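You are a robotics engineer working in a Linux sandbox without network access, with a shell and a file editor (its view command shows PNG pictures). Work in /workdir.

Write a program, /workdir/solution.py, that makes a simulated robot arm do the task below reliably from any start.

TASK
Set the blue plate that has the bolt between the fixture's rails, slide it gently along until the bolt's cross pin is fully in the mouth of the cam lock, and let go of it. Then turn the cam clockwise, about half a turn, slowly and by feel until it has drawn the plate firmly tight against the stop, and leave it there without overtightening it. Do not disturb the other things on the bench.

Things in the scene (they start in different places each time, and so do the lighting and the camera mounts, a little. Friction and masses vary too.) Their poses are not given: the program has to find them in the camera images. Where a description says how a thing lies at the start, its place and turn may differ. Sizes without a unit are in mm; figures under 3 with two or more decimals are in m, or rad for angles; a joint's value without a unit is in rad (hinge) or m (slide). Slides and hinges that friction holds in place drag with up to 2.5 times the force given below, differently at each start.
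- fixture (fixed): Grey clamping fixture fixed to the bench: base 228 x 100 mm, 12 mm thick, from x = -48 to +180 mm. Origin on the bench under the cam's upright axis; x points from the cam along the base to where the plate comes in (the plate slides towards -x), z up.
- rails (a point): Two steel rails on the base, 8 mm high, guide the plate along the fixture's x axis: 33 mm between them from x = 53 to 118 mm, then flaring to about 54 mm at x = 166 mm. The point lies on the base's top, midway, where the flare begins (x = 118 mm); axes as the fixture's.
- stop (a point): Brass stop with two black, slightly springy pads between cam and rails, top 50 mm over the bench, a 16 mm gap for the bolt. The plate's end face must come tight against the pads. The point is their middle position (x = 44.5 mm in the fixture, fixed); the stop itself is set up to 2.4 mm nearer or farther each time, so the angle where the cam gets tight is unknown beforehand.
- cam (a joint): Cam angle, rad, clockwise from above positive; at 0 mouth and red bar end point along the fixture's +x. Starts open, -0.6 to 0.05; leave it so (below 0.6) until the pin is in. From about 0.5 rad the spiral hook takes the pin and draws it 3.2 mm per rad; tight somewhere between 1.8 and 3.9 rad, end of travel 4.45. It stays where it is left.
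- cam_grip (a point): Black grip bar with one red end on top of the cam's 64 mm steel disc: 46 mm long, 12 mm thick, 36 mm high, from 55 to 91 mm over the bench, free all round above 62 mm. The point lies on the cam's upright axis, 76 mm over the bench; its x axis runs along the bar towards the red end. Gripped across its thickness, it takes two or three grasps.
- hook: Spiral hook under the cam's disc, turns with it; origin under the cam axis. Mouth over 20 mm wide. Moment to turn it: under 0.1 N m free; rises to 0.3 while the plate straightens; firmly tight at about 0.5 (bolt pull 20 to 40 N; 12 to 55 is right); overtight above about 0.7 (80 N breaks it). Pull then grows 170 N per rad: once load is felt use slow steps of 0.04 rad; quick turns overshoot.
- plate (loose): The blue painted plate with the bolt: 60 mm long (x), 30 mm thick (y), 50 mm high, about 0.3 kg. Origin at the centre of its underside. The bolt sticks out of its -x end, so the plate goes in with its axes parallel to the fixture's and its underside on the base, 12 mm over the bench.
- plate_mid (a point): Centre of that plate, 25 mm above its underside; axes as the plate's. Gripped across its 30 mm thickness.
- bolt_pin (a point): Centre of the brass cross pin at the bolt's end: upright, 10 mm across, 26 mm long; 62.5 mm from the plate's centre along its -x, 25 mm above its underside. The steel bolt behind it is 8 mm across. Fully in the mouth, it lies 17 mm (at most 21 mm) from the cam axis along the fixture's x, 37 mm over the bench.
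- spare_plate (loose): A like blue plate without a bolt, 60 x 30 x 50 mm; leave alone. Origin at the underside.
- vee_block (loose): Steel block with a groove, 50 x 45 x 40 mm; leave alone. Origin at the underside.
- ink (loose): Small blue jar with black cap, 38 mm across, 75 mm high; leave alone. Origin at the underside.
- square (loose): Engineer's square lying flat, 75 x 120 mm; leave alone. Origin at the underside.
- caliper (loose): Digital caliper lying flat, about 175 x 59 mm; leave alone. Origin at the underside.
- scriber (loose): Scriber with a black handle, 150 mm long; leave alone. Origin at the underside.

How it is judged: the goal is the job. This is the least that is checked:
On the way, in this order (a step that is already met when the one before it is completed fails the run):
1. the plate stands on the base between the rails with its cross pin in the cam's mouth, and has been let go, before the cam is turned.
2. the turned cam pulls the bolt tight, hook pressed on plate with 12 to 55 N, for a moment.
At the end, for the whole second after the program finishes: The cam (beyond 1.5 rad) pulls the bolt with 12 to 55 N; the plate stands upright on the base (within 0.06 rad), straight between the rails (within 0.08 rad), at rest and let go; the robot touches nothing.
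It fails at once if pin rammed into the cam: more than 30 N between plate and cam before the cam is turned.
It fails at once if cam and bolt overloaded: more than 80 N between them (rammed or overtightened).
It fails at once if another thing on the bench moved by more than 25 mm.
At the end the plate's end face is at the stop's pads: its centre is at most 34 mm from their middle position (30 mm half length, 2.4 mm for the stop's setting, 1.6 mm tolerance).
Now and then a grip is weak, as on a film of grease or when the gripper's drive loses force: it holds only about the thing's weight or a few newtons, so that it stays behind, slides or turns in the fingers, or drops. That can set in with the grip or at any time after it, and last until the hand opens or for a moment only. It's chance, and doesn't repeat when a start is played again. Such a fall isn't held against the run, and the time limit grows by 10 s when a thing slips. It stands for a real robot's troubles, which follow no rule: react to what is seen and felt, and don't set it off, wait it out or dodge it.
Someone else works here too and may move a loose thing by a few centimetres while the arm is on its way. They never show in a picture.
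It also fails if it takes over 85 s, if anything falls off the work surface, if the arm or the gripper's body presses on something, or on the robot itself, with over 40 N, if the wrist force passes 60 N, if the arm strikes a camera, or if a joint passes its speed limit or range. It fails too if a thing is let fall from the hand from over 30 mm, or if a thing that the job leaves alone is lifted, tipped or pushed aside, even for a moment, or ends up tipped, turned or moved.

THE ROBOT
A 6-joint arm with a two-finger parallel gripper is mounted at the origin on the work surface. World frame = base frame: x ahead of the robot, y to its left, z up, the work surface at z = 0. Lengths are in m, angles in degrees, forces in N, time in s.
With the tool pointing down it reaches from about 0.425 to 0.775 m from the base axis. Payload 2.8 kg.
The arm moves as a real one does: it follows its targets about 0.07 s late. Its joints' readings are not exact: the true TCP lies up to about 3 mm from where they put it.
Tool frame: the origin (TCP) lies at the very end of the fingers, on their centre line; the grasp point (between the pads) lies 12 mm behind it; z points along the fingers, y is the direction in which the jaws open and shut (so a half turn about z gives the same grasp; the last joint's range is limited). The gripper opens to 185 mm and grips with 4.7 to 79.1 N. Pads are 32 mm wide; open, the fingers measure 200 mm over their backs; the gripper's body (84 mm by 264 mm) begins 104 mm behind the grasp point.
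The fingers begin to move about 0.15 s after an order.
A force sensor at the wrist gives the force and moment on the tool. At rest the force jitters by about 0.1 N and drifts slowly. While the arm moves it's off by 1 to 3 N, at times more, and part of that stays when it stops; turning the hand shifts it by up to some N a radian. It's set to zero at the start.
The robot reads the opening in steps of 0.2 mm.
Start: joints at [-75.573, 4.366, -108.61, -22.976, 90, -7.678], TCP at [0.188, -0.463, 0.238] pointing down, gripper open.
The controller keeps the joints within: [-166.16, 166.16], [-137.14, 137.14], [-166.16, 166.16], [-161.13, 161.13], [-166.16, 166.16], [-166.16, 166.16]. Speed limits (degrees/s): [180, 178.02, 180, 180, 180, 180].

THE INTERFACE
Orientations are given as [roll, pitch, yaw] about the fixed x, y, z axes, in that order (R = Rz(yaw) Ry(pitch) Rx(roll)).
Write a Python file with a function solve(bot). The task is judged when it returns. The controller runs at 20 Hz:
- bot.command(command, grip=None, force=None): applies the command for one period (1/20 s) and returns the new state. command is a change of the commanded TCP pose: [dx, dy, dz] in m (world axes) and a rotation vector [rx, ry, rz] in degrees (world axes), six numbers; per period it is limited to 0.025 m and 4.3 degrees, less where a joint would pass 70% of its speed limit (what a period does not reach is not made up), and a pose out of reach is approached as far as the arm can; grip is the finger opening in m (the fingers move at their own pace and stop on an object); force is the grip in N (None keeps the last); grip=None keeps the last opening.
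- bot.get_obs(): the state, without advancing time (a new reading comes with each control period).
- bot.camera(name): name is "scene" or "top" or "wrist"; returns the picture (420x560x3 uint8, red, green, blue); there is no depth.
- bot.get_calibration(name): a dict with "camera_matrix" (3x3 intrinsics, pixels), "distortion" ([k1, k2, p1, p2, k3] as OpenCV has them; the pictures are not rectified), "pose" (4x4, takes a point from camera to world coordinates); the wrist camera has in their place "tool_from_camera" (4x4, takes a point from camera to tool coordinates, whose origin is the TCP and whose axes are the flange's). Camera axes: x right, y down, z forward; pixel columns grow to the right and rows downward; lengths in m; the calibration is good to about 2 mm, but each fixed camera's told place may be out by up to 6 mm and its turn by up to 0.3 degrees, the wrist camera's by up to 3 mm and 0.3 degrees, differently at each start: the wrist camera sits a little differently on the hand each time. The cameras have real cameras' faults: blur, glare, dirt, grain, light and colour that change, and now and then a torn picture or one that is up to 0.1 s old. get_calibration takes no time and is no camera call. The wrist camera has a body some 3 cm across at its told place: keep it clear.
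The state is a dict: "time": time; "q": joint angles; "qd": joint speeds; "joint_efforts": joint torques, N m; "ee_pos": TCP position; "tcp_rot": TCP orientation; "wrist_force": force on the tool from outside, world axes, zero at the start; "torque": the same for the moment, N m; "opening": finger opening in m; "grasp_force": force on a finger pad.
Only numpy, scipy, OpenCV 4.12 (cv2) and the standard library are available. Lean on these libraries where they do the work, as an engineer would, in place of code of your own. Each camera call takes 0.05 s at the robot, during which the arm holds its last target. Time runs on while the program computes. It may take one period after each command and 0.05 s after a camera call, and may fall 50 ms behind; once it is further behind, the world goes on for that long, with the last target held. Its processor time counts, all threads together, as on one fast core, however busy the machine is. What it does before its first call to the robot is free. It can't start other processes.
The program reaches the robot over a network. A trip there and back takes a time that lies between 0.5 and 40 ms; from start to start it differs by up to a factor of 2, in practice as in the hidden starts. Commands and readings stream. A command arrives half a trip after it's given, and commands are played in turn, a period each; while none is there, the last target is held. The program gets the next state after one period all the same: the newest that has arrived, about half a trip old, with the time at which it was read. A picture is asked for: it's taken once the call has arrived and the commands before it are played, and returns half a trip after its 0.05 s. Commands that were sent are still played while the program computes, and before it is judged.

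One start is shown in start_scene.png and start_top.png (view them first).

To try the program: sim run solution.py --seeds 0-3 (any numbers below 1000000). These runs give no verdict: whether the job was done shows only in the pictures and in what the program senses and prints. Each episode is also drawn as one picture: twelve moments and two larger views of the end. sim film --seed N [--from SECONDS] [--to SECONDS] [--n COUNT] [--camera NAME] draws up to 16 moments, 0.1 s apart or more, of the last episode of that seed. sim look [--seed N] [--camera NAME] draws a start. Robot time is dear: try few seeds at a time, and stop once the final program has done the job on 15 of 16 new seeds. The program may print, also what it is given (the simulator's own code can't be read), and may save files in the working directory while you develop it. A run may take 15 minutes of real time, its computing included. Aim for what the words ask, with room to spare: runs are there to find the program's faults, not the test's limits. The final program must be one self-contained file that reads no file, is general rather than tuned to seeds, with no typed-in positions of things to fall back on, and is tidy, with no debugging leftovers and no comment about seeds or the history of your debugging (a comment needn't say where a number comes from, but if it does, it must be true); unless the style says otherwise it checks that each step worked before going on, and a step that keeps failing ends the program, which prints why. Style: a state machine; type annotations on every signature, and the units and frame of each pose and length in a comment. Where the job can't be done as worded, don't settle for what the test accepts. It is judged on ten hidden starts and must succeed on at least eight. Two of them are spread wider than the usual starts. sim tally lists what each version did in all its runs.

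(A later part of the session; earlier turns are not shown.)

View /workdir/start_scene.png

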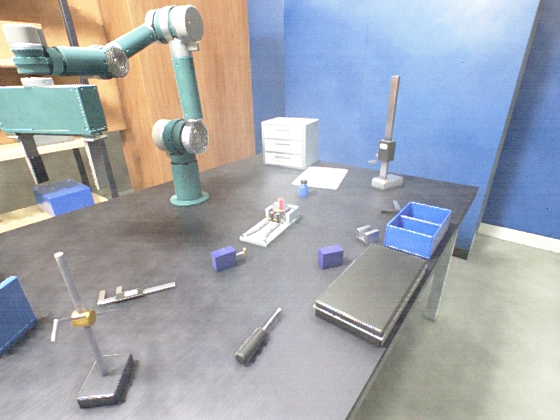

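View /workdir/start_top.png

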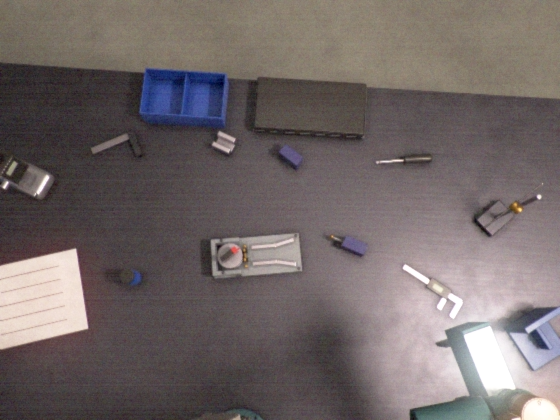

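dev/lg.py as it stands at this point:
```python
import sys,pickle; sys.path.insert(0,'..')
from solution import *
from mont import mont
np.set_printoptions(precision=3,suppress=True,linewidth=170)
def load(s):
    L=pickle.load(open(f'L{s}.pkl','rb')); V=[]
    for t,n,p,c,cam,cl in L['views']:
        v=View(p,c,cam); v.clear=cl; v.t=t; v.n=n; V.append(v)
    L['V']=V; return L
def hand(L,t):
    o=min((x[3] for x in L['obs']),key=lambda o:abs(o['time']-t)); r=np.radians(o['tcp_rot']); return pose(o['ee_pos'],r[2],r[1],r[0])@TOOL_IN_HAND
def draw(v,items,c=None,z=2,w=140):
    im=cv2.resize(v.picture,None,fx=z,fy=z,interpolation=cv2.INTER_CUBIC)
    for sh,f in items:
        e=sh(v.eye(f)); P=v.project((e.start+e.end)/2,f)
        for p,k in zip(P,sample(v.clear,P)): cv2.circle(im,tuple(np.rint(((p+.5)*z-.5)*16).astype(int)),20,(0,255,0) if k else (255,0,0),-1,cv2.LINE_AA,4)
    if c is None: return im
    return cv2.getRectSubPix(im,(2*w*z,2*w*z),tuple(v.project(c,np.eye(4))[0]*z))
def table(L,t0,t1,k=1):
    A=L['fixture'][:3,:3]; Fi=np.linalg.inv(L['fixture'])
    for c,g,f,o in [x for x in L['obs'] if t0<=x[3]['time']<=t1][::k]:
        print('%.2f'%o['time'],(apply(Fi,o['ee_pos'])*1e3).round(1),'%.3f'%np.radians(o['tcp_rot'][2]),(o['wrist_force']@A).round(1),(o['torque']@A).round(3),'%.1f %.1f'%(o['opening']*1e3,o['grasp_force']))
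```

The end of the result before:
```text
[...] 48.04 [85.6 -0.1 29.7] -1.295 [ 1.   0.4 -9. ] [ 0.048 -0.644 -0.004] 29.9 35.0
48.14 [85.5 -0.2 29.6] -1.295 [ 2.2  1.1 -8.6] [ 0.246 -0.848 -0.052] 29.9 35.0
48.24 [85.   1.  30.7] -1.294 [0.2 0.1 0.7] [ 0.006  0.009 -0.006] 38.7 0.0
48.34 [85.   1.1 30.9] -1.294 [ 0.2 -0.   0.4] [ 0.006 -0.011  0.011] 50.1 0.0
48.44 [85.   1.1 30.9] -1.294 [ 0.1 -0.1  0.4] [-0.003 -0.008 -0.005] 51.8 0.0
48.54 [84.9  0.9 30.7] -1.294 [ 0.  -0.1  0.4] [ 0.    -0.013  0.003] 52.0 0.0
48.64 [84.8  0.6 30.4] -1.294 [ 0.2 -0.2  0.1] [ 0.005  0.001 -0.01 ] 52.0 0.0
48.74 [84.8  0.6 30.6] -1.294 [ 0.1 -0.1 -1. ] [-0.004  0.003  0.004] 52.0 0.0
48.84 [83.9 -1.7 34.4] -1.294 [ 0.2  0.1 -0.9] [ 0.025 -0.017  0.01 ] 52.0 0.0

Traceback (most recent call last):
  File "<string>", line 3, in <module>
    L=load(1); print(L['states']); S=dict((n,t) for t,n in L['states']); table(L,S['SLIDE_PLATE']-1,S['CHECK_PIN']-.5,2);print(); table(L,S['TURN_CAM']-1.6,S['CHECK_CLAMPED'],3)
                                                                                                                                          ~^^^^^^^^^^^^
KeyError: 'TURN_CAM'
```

```bash
cd /workdir/dev; cat >> lg.py <<'E'
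def table(L,t0,t1,k=1):
    A=L['fixture'][:3,:3]; Fi=np.linalg.inv(L['fixture']); T=L['obs'][0][3]['ee_pos']+np.cumsum([x[0][:3] for x in L['obs']],0)
    for (c,g,f,o),tg in [x for x in zip(L['obs'],T) if t0<=x[0][3]['time']<=t1][::k]:
        print('%.2f'%o['time'],'cmd %6.1f %5.1f %5.1f'%tuple(apply(Fi,tg)*1e3),'| %6.1f %5.1f %5.1f'%tuple(apply(Fi,o['ee_pos'])*1e3),'%.3f'%np.radians(o['tcp_rot'][2]),'| %5.1f %5.1f %5.1f'%tuple(o['wrist_force']@A),'| %5.2f %5.2f %6.3f'%tuple(o['torque']@A),'| %.1f %.0f'%(o['opening']*1e3,o['grasp_force']))
E
python3 -c "
from lg import *
L=load(1); table(L,18.7,21.7,1);print(); table(L,28.7,31.4,1); L=load(0); print(); table(L,19.8,21.6,1)"
```

```text
18.74 cmd  149.0  -0.0  39.7 |  149.2  -0.5  39.5 -1.306 |  -0.1  -0.1  -2.9 |  0.00 -0.01 -0.005 | 29.9 35
18.79 cmd  149.0  -0.0  38.7 |  149.2  -0.5  39.5 -1.306 |   0.1  -0.2  -3.0 | -0.00 -0.01  0.001 | 29.9 35
18.84 cmd  149.0  -0.0  37.4 |  149.4  -0.2  39.8 -1.306 |  -0.2  -0.4  -3.0 | -0.02  0.01 -0.009 | 29.9 35
18.89 cmd  149.0  -0.0  36.1 |  149.8   0.5  40.4 -1.306 |   0.1  -0.3  -2.2 | -0.01  0.00 -0.009 | 29.9 35
18.94 cmd  149.0  -0.0  34.9 |  150.1   1.2  40.4 -1.306 |   0.4  -0.1  -2.2 |  0.02 -0.01 -0.002 | 29.9 35
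18.99 cmd  149.0  -0.0  33.6 |  150.3   1.5  39.5 -1.306 |   0.1   0.2  -2.3 |  0.02 -0.02  0.002 | 29.9 35
19.04 cmd  149.0  -0.0  32.3 |  150.2   1.3  37.8 -1.306 |   0.3  -0.1  -2.8 |  0.01 -0.01 -0.001 | 29.9 35
19.09 cmd  149.0  -0.0  31.3 |  150.0   0.9  35.7 -1.306 |   0.2  -0.1  -3.1 | -0.00 -0.01 -0.004 | 29.9 35
19.14 cmd  149.0  -0.0  31.0 |  149.7   0.4  33.7 -1.306 |   0.3  -0.2  -3.3 |  0.00 -0.01 -0.006 | 29.9 35
19.19 cmd  149.0  -0.0  31.0 |  149.5   0.0  32.3 -1.306 |   0.0  -0.2  -3.5 |  0.00 -0.01  0.001 | 29.9 35
19.24 cmd  149.0  -0.0  31.0 |  149.4  -0.2  31.6 -1.306 |  -0.1   0.1  -3.4 |  0.00  0.01  0.007 | 29.9 35
19.29 cmd  149.0  -0.0  31.0 |  149.5  -0.1  31.6 -1.306 |   0.0   0.2  -3.0 |  0.01 -0.01 -0.012 | 29.9 35
19.34 cmd  149.0  -0.0  31.0 |  149.5  -0.1  31.6 -1.306 |  -0.0   0.0  -3.0 |  0.01  0.00  0.001 | 29.9 35
19.39 cmd  149.0  -0.0  31.0 |  149.5  -0.1  31.6 -1.306 |   0.1   0.1  -3.1 |  0.01 -0.01  0.007 | 29.9 35
19.44 cmd  149.0  -0.0  31.0 |  149.5  -0.1  31.6 -1.306 |  -0.1   0.2  -3.1 |  0.01 -0.01  0.008 | 29.9 35
19.49 cmd  149.0  -0.0  31.0 |  149.5  -0.1  31.7 -1.306 |   0.1   0.2  -2.9 |  0.01  0.00  0.005 | 29.9 35
19.54 cmd  149.0  -0.0  31.0 |  149.5  -0.1  31.6 -1.306 |   0.2  -0.0  -2.9 |  0.01  0.00 -0.001 | 29.9 35
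19.59 cmd  149.0  -0.0  30.6 |  149.5  -0.1  31.6 -1.306 |   0.2   0.0  -3.0 |  0.01 -0.01  0.010 | 29.9 35
19.64 cmd  149.0  -0.0  30.2 |  149.5  -0.0  31.7 -1.306 |   0.2  -0.4  -3.2 | -0.03 -0.01 -0.011 | 29.9 35
19.69 cmd  149.0  -0.0  29.8 |  149.6   0.3  31.8 -1.306 |   0.2  -0.2  -2.5 |  0.01 -0.01 -0.013 | 29.9 35
19.74 cmd  149.0  -0.0  29.4 |  149.7   0.4  31.5 -1.306 |   0.2  -0.3  -2.7 |  0.01 -0.01 -0.009 | 29.9 35
19.79 cmd  149.0  -0.0  29.0 |  149.7   0.4  31.1 -1.306 |   0.3  -0.0  -3.1 |  0.00 -0.01 -0.006 | 29.9 35
19.84 cmd  149.0  -0.0  28.6 |  149.7   0.4  30.6 -1.306 |   0.4  -0.1  -2.8 |  0.01 -0.02  0.008 | 29.9 35
19.89 cmd  149.0  -0.0  28.2 |  149.6   0.2  30.0 -1.306 |  -0.1  -0.1  -3.1 | -0.00  0.00  0.007 | 29.9 35
19.94 cmd  149.0  -0.0  27.8 |  149.5   0.0  29.3 -1.306 |   0.0  -0.1  -3.1 | -0.01 -0.01 -0.004 | 29.9 35
19.99 cmd  149.0  -0.0  27.4 |  149.5  -0.0  28.8 -1.306 |   0.1  -0.2  -3.0 |  0.01 -0.00  0.005 | 29.9 35
20.04 cmd  149.0  -0.0  27.0 |  149.5  -0.0  28.4 -1.306 |  -0.0  -0.4  -2.9 | -0.00 -0.02 -0.003 | 29.9 35
20.09 cmd  149.0  -0.0  26.6 |  149.5  -0.0  28.0 -1.306 |  -0.0  -0.1  -3.2 | -0.00 -0.02 -0.009 | 29.9 35
20.14 cmd  149.0  -0.0  26.2 |  149.5  -0.0  27.6 -1.306 |  -0.1  -0.2  -2.9 |  0.00 -0.01 -0.011 | 29.9 35
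20.19 cmd  149.0  -0.0  25.8 |  149.5   0.0  27.2 -1.306 |  -0.2  -0.2  -3.0 |  0.01 -0.01  0.002 | 29.9 35
20.24 cmd  149.0  -0.0  25.4 |  149.5   0.0  26.8 -1.306 |  -0.0  -0.2  -3.1 |  0.00 -0.01  0.004 | 29.9 35
20.29 cmd  149.0  -0.0  25.0 |  149.6   0.1  26.6 -1.306 |  -1.1  -2.6   2.5 | -0.69  0.39  0.053 | 29.9 35
20.34 cmd  149.0  -0.0  25.2 |  149.7   0.3  26.6 -1.306 |  -1.9  -3.5   4.5 | -0.95  0.63  0.036 | 29.9 35
20.39 cmd  149.0  -0.0  25.7 |  149.7   0.4  26.6 -1.306 |  -1.9  -3.2   4.7 | -0.92  0.64  0.029 | 29.9 35
20.44 cmd  149.0  -0.0  26.3 |  149.7   0.4  26.6 -1.306 |  -1.9  -3.2   4.6 | -0.93  0.64  0.044 | 29.9 35
20.49 cmd  149.0  -0.0  26.5 |  149.7   0.4  26.6 -1.306 |  -2.0  -3.2   4.7 | -0.92  0.65  0.038 | 29.9 35
20.54 cmd  149.0  -0.0  26.5 |  149.7   0.4  26.6 -1.306 |  -2.0  -3.3   4.6 | -0.91  0.64  0.041 | 29.9 35
20.59 cmd  149.0  -0.0  26.5 |  149.7   0.4  26.6 -1.306 |  -1.8  -3.3   4.7 | -0.92  0.64  0.053 | 29.9 35
20.64 cmd  149.0  -0.0  26.5 |  149.7   0.4  26.6 -1.306 |  -2.0  -3.2   4.6 | -0.91  0.64  0.045 | 29.9 35
20.69 cmd  149.0  -0.0  26.5 |  149.7   0.4  26.6 -1.306 |  -1.8  -3.3   4.5 | -0.92  0.64  0.042 | 29.9 35
20.74 cmd  149.0  -0.0  26.5 |  149.7   0.4  26.6 -1.306 |  -0.9  -1.1   4.9 | -0.33  0.37  0.003 | 29.9 35
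20.79 cmd  149.0  -0.0  26.5 |  149.7   0.4  26.6 -1.306 |  -0.4   0.2   5.2 |  0.00  0.21 -0.001 | 29.9 35
20.84 cmd  149.0  -0.0  26.5 |  149.7   0.4  26.6 -1.306 |  -0.2   0.2   5.1 |  0.02  0.21 -0.017 | 29.9 35
20.89 cmd  149.0  -0.0  26.5 |  149.7   0.4  26.6 -1.306 |  -0.3   0.2   5.0 |  0.03  0.21  0.004 | 29.9 35
20.94 cmd  147.0  -0.0  26.5 |  149.7   0.4  26.6 -1.306 |  -0.2   0.2   5.0 |  0.02  0.20 -0.015 | 29.9 35
20.99 cmd  145.0  -0.0  26.5 |  149.7   0.3  26.6 -1.307 |   0.7   2.0   0.5 |  0.46 -0.12 -0.034 | 29.9 35
21.04 cmd  143.0  -0.0  26.5 |  149.2  -0.3  26.6 -1.309 |   3.4   1.3   3.5 |  0.41 -0.66 -0.038 | 29.9 35
21.09 cmd  143.2  -0.0  26.5 |  147.9  -0.9  26.6 -1.311 |   3.7   0.7   4.1 |  0.23 -0.76 -0.018 | 29.9 35
21.14 cmd  143.5  -0.0  26.5 |  146.6  -1.3  26.6 -1.310 |   2.3   0.3   2.8 |  0.17 -0.54 -0.021 | 29.9 35
21.19 cmd  143.7  -0.0  26.5 |  146.0  -1.4  26.6 -1.310 |   2.4   0.1   2.4 |  0.03 -0.57 -0.001 | 29.9 35
21.24 cmd  143.7  -0.0  26.5 |  145.9  -1.4  26.6 -1.309 |   3.1  -0.5   2.9 | -0.18 -0.65  0.003 | 29.9 35
21.29 cmd  143.7  -0.0  26.5 |  145.8  -1.3  26.6 -1.309 |   3.0  -0.6   3.0 | -0.19 -0.65  0.001 | 29.9 35
21.34 cmd  143.7  -0.0  26.5 |  145.6  -1.2  26.6 -1.309 |   2.9  -0.9   2.8 | -0.18 -0.65 -0.001 | 29.9 35
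21.39 cmd  143.7  -0.0  26.5 |  145.0  -1.1  26.4 -1.308 |  -0.6  -0.2  -1.0 | -0.02  0.07 -0.009 | 32.0 0
21.44 cmd  143.7  -0.0  26.5 |  144.4  -0.9  26.4 -1.307 |  -0.1  -0.2  -0.2 | -0.01  0.03 -0.001 | 38.7 0
21.49 cmd  143.7  -0.0  26.5 |  144.0  -0.7  26.5 -1.306 |  -0.1  -0.1   0.3 |  0.01  0.00 -0.001 | 46.6 0
21.54 cmd  143.7  -0.0  26.5 |  143.7  -0.6  26.5 -1.306 |  -0.1   0.2   0.4 |  0.03 -0.00  0.011 | 50.1 0
21.59 cmd  143.7  -0.0  26.5 |  143.6  -0.6  26.4 -1.306 |  -0.0   0.1   0.2 |  0.00  0.00  0.017 | 51.4 0
21.64 cmd  143.7  -0.0  26.5 |  143.5  -0.6  26.4 -1.306 |  -0.1   0.1   0.1 | -0.01  0.00 -0.002 | 51.8 0
21.69 cmd  143.7  -0.0  26.5 |  143.5  -0.6  26.4 -1.306 |  -0.2  -0.0   0.2 |  0.00  0.00 -0.010 | 52.0 0

28.82 cmd  145.9  -0.5  27.2 |  146.2  -0.9  27.1 -1.313 |  -0.0   0.1  -3.1 |  0.01 -0.01 -0.005 | 29.9 35
28.88 cmd  145.9  -0.5  27.7 |  146.2  -0.8  27.3 -1.313 |  -0.1   0.0  -3.2 | -0.00 -0.01  0.010 | 29.9 35
28.93 cmd  145.9  -0.5  28.3 |  146.3  -0.7  27.8 -1.313 |  -0.1  -0.1  -3.3 |  0.00  0.01  0.005 | 29.9 35
28.98 cmd  145.9  -0.5  28.5 |  146.4  -0.4  28.6 -1.312 |  -0.1   0.1  -2.9 |  0.01 -0.01  0.006 | 29.9 35
29.02 cmd  145.9  -0.5  28.5 |  146.5  -0.2  29.3 -1.313 |  -0.2   0.2  -2.6 |  0.00 -0.01  0.000 | 29.9 35
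29.07 cmd  145.9  -0.5  28.5 |  146.5  -0.2  29.7 -1.312 |  -0.0   0.1  -2.6 |  0.00 -0.01  0.001 | 29.9 35
29.12 cmd  145.9  -0.5  28.5 |  146.4  -0.4  29.6 -1.313 |  -0.3   0.2  -3.0 |  0.01  0.00 -0.000 | 29.9 35
29.18 cmd  145.9  -0.5  28.5 |  146.3  -0.6  29.4 -1.313 |  -0.2  -0.1  -2.9 | -0.00 -0.00  0.016 | 29.9 35
29.23 cmd  145.9  -0.5  28.5 |  146.3  -0.6  29.4 -1.313 |  -0.4  -0.1  -3.0 |  0.01 -0.01  0.004 | 29.9 35
29.27 cmd  145.9  -0.5  28.5 |  146.3  -0.7  29.3 -1.313 |  -0.2   0.0  -2.9 |  0.00 -0.01 -0.013 | 29.9 35
29.32 cmd  145.9  -0.5  28.5 |  146.2  -0.8  29.2 -1.313 |   0.0  -0.1  -3.2 |  0.01 -0.00 -0.007 | 29.9 35
29.38 cmd  145.9  -0.5  28.5 |  146.2  -0.8  29.2 -1.312 |  -0.3   0.0  -2.9 |  0.01 -0.01  0.006 | 29.9 35
29.43 cmd  143.9  -0.5  28.5 |  146.2  -0.9  29.2 -1.313 |   0.0  -0.1  -2.9 | -0.00 -0.01  0.008 | 29.9 35
29.48 cmd  141.9  -0.5  28.5 |  145.8  -0.7  29.2 -1.313 |   0.3  -0.5  -3.5 | -0.05 -0.07 -0.002 | 29.9 35
29.52 cmd  139.9  -0.5  28.5 |  144.5  -0.1  29.6 -1.314 |   0.6   0.2  -2.7 |  0.06 -0.09 -0.008 | 29.9 35
29.57 cmd  137.9  -0.5  28.5 |  142.4   0.0  29.8 -1.313 |   0.5   0.7  -2.5 |  0.06 -0.05 -0.001 | 29.9 35
29.62 cmd  135.9  -0.5  28.5 |  140.0  -0.3  29.5 -1.313 |   0.3   0.0  -3.0 | -0.02 -0.01  0.003 | 29.9 35
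29.68 cmd  133.9  -0.5  28.5 |  137.6  -0.4  29.4 -1.313 |  -0.0   0.3  -3.2 |  0.01 -0.00  0.009 | 29.9 35
29.73 cmd  131.9  -0.5  28.5 |  135.4  -0.5  29.3 -1.312 |  -0.1  -0.1  -3.0 |  0.00 -0.01 -0.004 | 29.9 35
29.77 cmd  129.9  -0.5  28.5 |  133.3  -0.6  29.2 -1.312 |  -0.2  -0.7  -3.0 |  0.01 -0.01 -0.004 | 29.9 35
29.82 cmd  127.9  -0.5  28.5 |  131.3  -0.6  29.2 -1.312 |   0.2  -0.0  -2.9 |  0.01 -0.00  0.004 | 29.9 35
29.88 cmd  125.9  -0.5  28.5 |  129.3  -0.6  29.2 -1.312 |  -0.0  -0.1  -2.9 | -0.00 -0.02  0.008 | 29.9 35
29.93 cmd  123.9  -0.5  28.5 |  127.3  -0.5  29.3 -1.312 |   0.2  -0.0  -2.7 |  0.01 -0.01 -0.005 | 29.9 35
29.98 cmd  121.9  -0.5  28.5 |  125.3  -0.5  29.3 -1.312 |  -0.1  -0.1  -3.0 |  0.01 -0.01 -0.013 | 29.9 35
30.02 cmd  119.9  -0.5  28.5 |  123.3  -0.6  29.3 -1.312 |   0.4  -0.1  -2.9 |  0.00 -0.02 -0.009 | 29.9 35
30.07 cmd  117.9  -0.5  28.5 |  121.4  -0.6  29.3 -1.312 |   0.3   0.1  -2.6 |  0.00 -0.02  0.006 | 29.9 35
30.12 cmd  115.9  -0.5  28.5 |  119.4  -0.6  29.3 -1.312 |  -0.1   0.1  -2.9 |  0.01 -0.01 -0.005 | 29.9 35
30.18 cmd  113.9  -0.5  28.5 |  117.4  -0.6  29.3 -1.312 |  -0.2  -0.2  -3.0 |  0.01 -0.01 -0.003 | 29.9 35
30.23 cmd  111.9  -0.5  28.5 |  115.4  -0.6  29.3 -1.312 |   0.0   0.2  -3.1 |  0.02 -0.01  0.010 | 29.9 35
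30.27 cmd  109.9  -0.5  28.5 |  113.4  -0.6  29.3 -1.313 |   0.1   0.0  -3.0 |  0.02 -0.01  0.009 | 29.9 35
30.32 cmd  107.9  -0.5  28.5 |  111.4  -0.6  29.3 -1.313 |   0.1   0.0  -3.0 | -0.00 -0.02  0.002 | 29.9 35
30.38 cmd  105.9  -0.5  28.5 |  109.4  -0.6  29.3 -1.313 |   0.1   0.3  -2.7 | -0.01 -0.02  0.010 | 29.9 35
30.43 cmd  103.9  -0.5  28.5 |  107.4  -0.6  29.3 -1.313 |   0.3   0.6  -3.1 |  0.01 -0.02  0.001 | 29.9 35
30.48 cmd  101.9  -0.5  28.5 |  105.4  -0.6  29.3 -1.313 |   0.0   0.4  -2.7 | -0.00 -0.01  0.011 | 29.9 35
30.52 cmd   99.9  -0.5  28.5 |  103.4  -0.6  29.3 -1.313 |   0.3  -0.1  -3.0 |  0.01 -0.01  0.001 | 29.9 35
30.57 cmd   97.9  -0.5  28.5 |  101.4  -0.6  29.3 -1.313 |   0.4   0.4  -3.2 |  0.00 -0.02  0.002 | 29.9 35
30.62 cmd   95.9  -0.5  28.5 |   99.4  -0.6  29.3 -1.313 |   0.3  -0.0  -2.8 | -0.00 -0.02 -0.003 | 29.9 35
30.68 cmd   93.9  -0.5  28.5 |   97.4  -0.6  29.3 -1.313 |  -0.0   0.0  -2.8 | -0.00 -0.01 -0.006 | 29.9 35
30.73 cmd   91.9  -0.5  28.5 |   95.4  -0.5  29.3 -1.313 |   0.1   0.1  -3.2 |  0.02 -0.13  0.005 | 29.9 35
30.77 cmd   89.9  -0.5  28.5 |   94.1  -0.7  29.3 -1.313 |   6.9   1.0  -6.4 |  0.34 -1.89 -0.081 | 29.9 35
30.82 cmd   90.0  -0.5  28.5 |   93.4  -1.1  29.3 -1.314 |   9.5   1.2  -9.2 |  0.31 -2.61 -0.083 | 29.9 35
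30.88 cmd   90.4  -0.5  28.5 |   92.7  -1.5  28.9 -1.315 |   8.1   3.8 -10.8 |  1.01 -2.37  0.035 | 29.9 35
30.93 cmd   90.6  -0.5  28.5 |   92.3  -1.5  28.8 -1.314 |   2.7   1.5  -9.2 |  0.45 -1.02  0.280 | 29.9 35
30.98 cmd   90.6  -0.5  28.5 |   92.1  -1.5  28.8 -1.314 |   1.9  -0.4  -9.7 | -0.02 -0.85  0.211 | 29.9 35
31.02 cmd   90.6  -0.5  28.5 |   91.9  -1.5  28.7 -1.314 |   1.9  -1.6 -10.8 | -0.29 -0.87  0.175 | 29.9 35
31.07 cmd   90.6  -0.5  28.5 |   91.7  -1.4  28.7 -1.314 |   1.9  -2.2 -10.8 | -0.51 -0.90  0.150 | 29.9 35
31.12 cmd   90.6  -0.5  28.5 |   91.2  -0.7  29.2 -1.314 |   0.6   0.8   2.5 |  0.10 -0.02 -0.005 | 32.0 0
31.18 cmd   90.6  -0.5  28.5 |   90.6  -0.4  29.5 -1.313 |   0.1   0.3   1.2 |  0.06 -0.02  0.003 | 38.7 0
31.23 cmd   90.6  -0.5  28.5 |   90.5  -0.3  29.7 -1.313 |   0.2   0.1   0.7 |  0.02  0.00 -0.012 | 46.6 0
31.27 cmd   90.6  -0.5  28.5 |   90.4  -0.3  29.8 -1.313 |   0.4  -0.1   0.3 |  0.00  0.01 -0.001 | 50.1 0
31.32 cmd   90.6  -0.5  28.5 |   90.4  -0.3  29.8 -1.313 |   0.1  -0.3   0.0 |  0.00  0.01 -0.006 | 51.4 0
31.38 cmd   90.6  -0.5  28.5 |   90.4  -0.3  29.8 -1.313 |   0.2  -0.3  -0.0 |  0.00  0.01 -0.005 | 51.8 0

19.81 cmd  149.0   0.0  29.4 |  149.3   1.0  31.8 -1.864 |   0.3   1.8  -3.6 |  0.05 -0.03  0.008 | 29.9 35
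19.86 cmd  149.0   0.0  29.0 |  149.3   1.1  31.5 -1.864 |   0.4   1.6  -3.6 |  0.04 -0.01 -0.008 | 29.9 35
19.91 cmd  149.0   0.0  28.6 |  149.3   1.1  30.9 -1.864 |   0.4   1.7  -3.6 |  0.06 -0.00  0.008 | 29.9 35
19.96 cmd  149.0   0.0  28.2 |  149.3   0.8  30.3 -1.864 |   0.3   1.5  -3.4 |  0.04 -0.01  0.014 | 29.9 35
20.01 cmd  149.0   0.0  27.8 |  149.3   0.5  29.6 -1.864 |   0.2   1.4  -3.9 |  0.03 -0.02 -0.003 | 29.9 35
20.06 cmd  149.0   0.0  27.4 |  149.3   0.4  29.1 -1.864 |   0.2   1.7  -3.8 |  0.04 -0.01  0.006 | 29.9 35
20.11 cmd  149.0   0.0  27.0 |  149.3   0.3  28.6 -1.864 |   0.3   1.9  -3.6 |  0.05 -0.01  0.006 | 29.9 35
20.16 cmd  149.0   0.0  26.6 |  149.3   0.3  28.2 -1.864 |   0.2   1.7  -3.7 |  0.05 -0.01  0.005 | 29.9 35
20.21 cmd  149.0   0.0  26.2 |  149.3   0.3  27.7 -1.864 |   0.2   1.5  -3.6 |  0.06 -0.01  0.005 | 29.9 35
20.26 cmd  149.0   0.0  25.8 |  149.3   0.3  27.3 -1.864 |   0.2   1.7  -3.7 |  0.04 -0.00  0.011 | 29.9 35
20.31 cmd  149.0   0.0  25.4 |  149.3   0.3  26.9 -1.864 |   0.1   1.5  -3.7 |  0.04 -0.02  0.002 | 29.9 35
20.36 cmd  149.0   0.0  25.0 |  149.3   0.3  26.5 -1.864 |   0.4   1.4  -3.7 |  0.05 -0.02  0.002 | 29.9 35
20.41 cmd  149.0   0.0  24.6 |  149.3   0.5  26.4 -1.864 |   0.3  -9.3  16.0 | -2.75 -0.02  0.002 | 29.9 35
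20.46 cmd  149.0   0.0  24.8 |  149.3   0.6  26.4 -1.864 |   0.4 -15.6  27.2 | -4.50 -0.02  0.017 | 29.9 35
20.51 cmd  149.0   0.0  25.4 |  149.3   0.6  26.4 -1.864 |   0.4 -13.4  25.6 | -3.99 -0.01 -0.005 | 29.9 35
20.56 cmd  149.0   0.0  25.9 |  149.3   0.6  26.4 -1.864 |   0.4 -12.9  25.5 | -3.89 -0.02 -0.006 | 29.9 35
20.61 cmd  149.0   0.0  26.1 |  149.3   0.6  26.4 -1.864 |   0.3  -9.5  16.6 | -3.00  0.01 -0.004 | 29.9 35
20.66 cmd  149.0   0.0  26.1 |  149.3   0.5  26.4 -1.864 |   0.2   0.7   4.4 | -0.33  0.02 -0.003 | 29.9 35
20.71 cmd  149.0   0.0  26.1 |  149.3   0.5  26.4 -1.864 |   0.0   2.7   2.8 |  0.24  0.04  0.000 | 29.9 35
20.76 cmd  149.0   0.0  26.1 |  149.3   0.5  26.4 -1.864 |   0.2   4.2   5.3 |  0.55  0.04  0.005 | 29.9 35
20.81 cmd  149.0   0.0  26.1 |  149.3   0.4  26.4 -1.864 |   0.3   6.1   4.3 |  1.17  0.02  0.006 | 29.9 35
20.86 cmd  149.0   0.0  26.1 |  149.3   0.2  26.4 -1.864 |   0.6   6.5   4.7 |  1.23 -0.01 -0.016 | 29.9 35
20.91 cmd  149.0   0.0  26.1 |  149.3   0.0  26.4 -1.864 |   0.5   6.0   4.0 |  1.21 -0.03 -0.001 | 29.9 35
20.96 cmd  149.0   0.0  26.1 |  149.3  -0.2  26.4 -1.864 |   0.4   5.9   3.7 |  1.25 -0.03  0.009 | 29.9 35
21.01 cmd  149.0   0.0  26.1 |  149.3  -0.4  26.4 -1.864 |   0.4   5.6   3.5 |  1.22 -0.03  0.003 | 29.9 35
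21.06 cmd  147.0   0.0  26.1 |  149.3  -0.5  26.4 -1.864 |   0.5   5.7   3.5 |  1.21 -0.03  0.003 | 29.9 35
21.11 cmd  145.0   0.0  26.1 |  149.3  -0.5  26.4 -1.865 |   3.6   3.2   6.3 |  0.50 -0.74  0.038 | 29.9 35
21.16 cmd  143.0  -0.0  26.1 |  149.0  -0.5  26.5 -1.867 |   8.0   1.0   8.5 | -0.05 -1.67 -0.020 | 29.9 35
21.21 cmd  143.2  -0.0  26.1 |  147.6  -0.5  26.5 -1.868 |   6.2   1.6   7.2 |  0.11 -1.32 -0.035 | 29.9 35
21.26 cmd  143.5  -0.0  26.1 |  146.3  -0.5  26.5 -1.868 |   4.6   2.0   6.1 |  0.17 -1.08 -0.036 | 29.9 35
21.31 cmd  143.7  -0.0  26.1 |  146.1  -0.5  26.5 -1.867 |   4.9   1.8   5.5 |  0.22 -1.03 -0.035 | 29.9 35
21.36 cmd  143.7  -0.0  26.1 |  146.1  -0.5  26.5 -1.867 |   4.8   1.9   5.7 |  0.24 -1.06 -0.037 | 29.9 35
21.41 cmd  143.7  -0.0  26.1 |  146.1  -0.5  26.5 -1.867 |   4.7   1.7   5.9 |  0.23 -1.05 -0.029 | 29.9 35
21.46 cmd  143.7  -0.0  26.1 |  146.1  -0.5  26.5 -1.867 |   4.7   1.9   5.6 |  0.22 -1.06 -0.031 | 29.9 35
21.51 cmd  143.7  -0.0  26.1 |  145.9  -0.7  26.3 -1.867 |  -1.3   0.4  -0.9 | -0.05  0.14  0.006 | 31.2 0
21.56 cmd  143.7  -0.0  26.1 |  145.8  -1.0  26.1 -1.867 |   0.3   1.6  -0.4 |  0.04 -0.01  0.012 | 37.4 0
```

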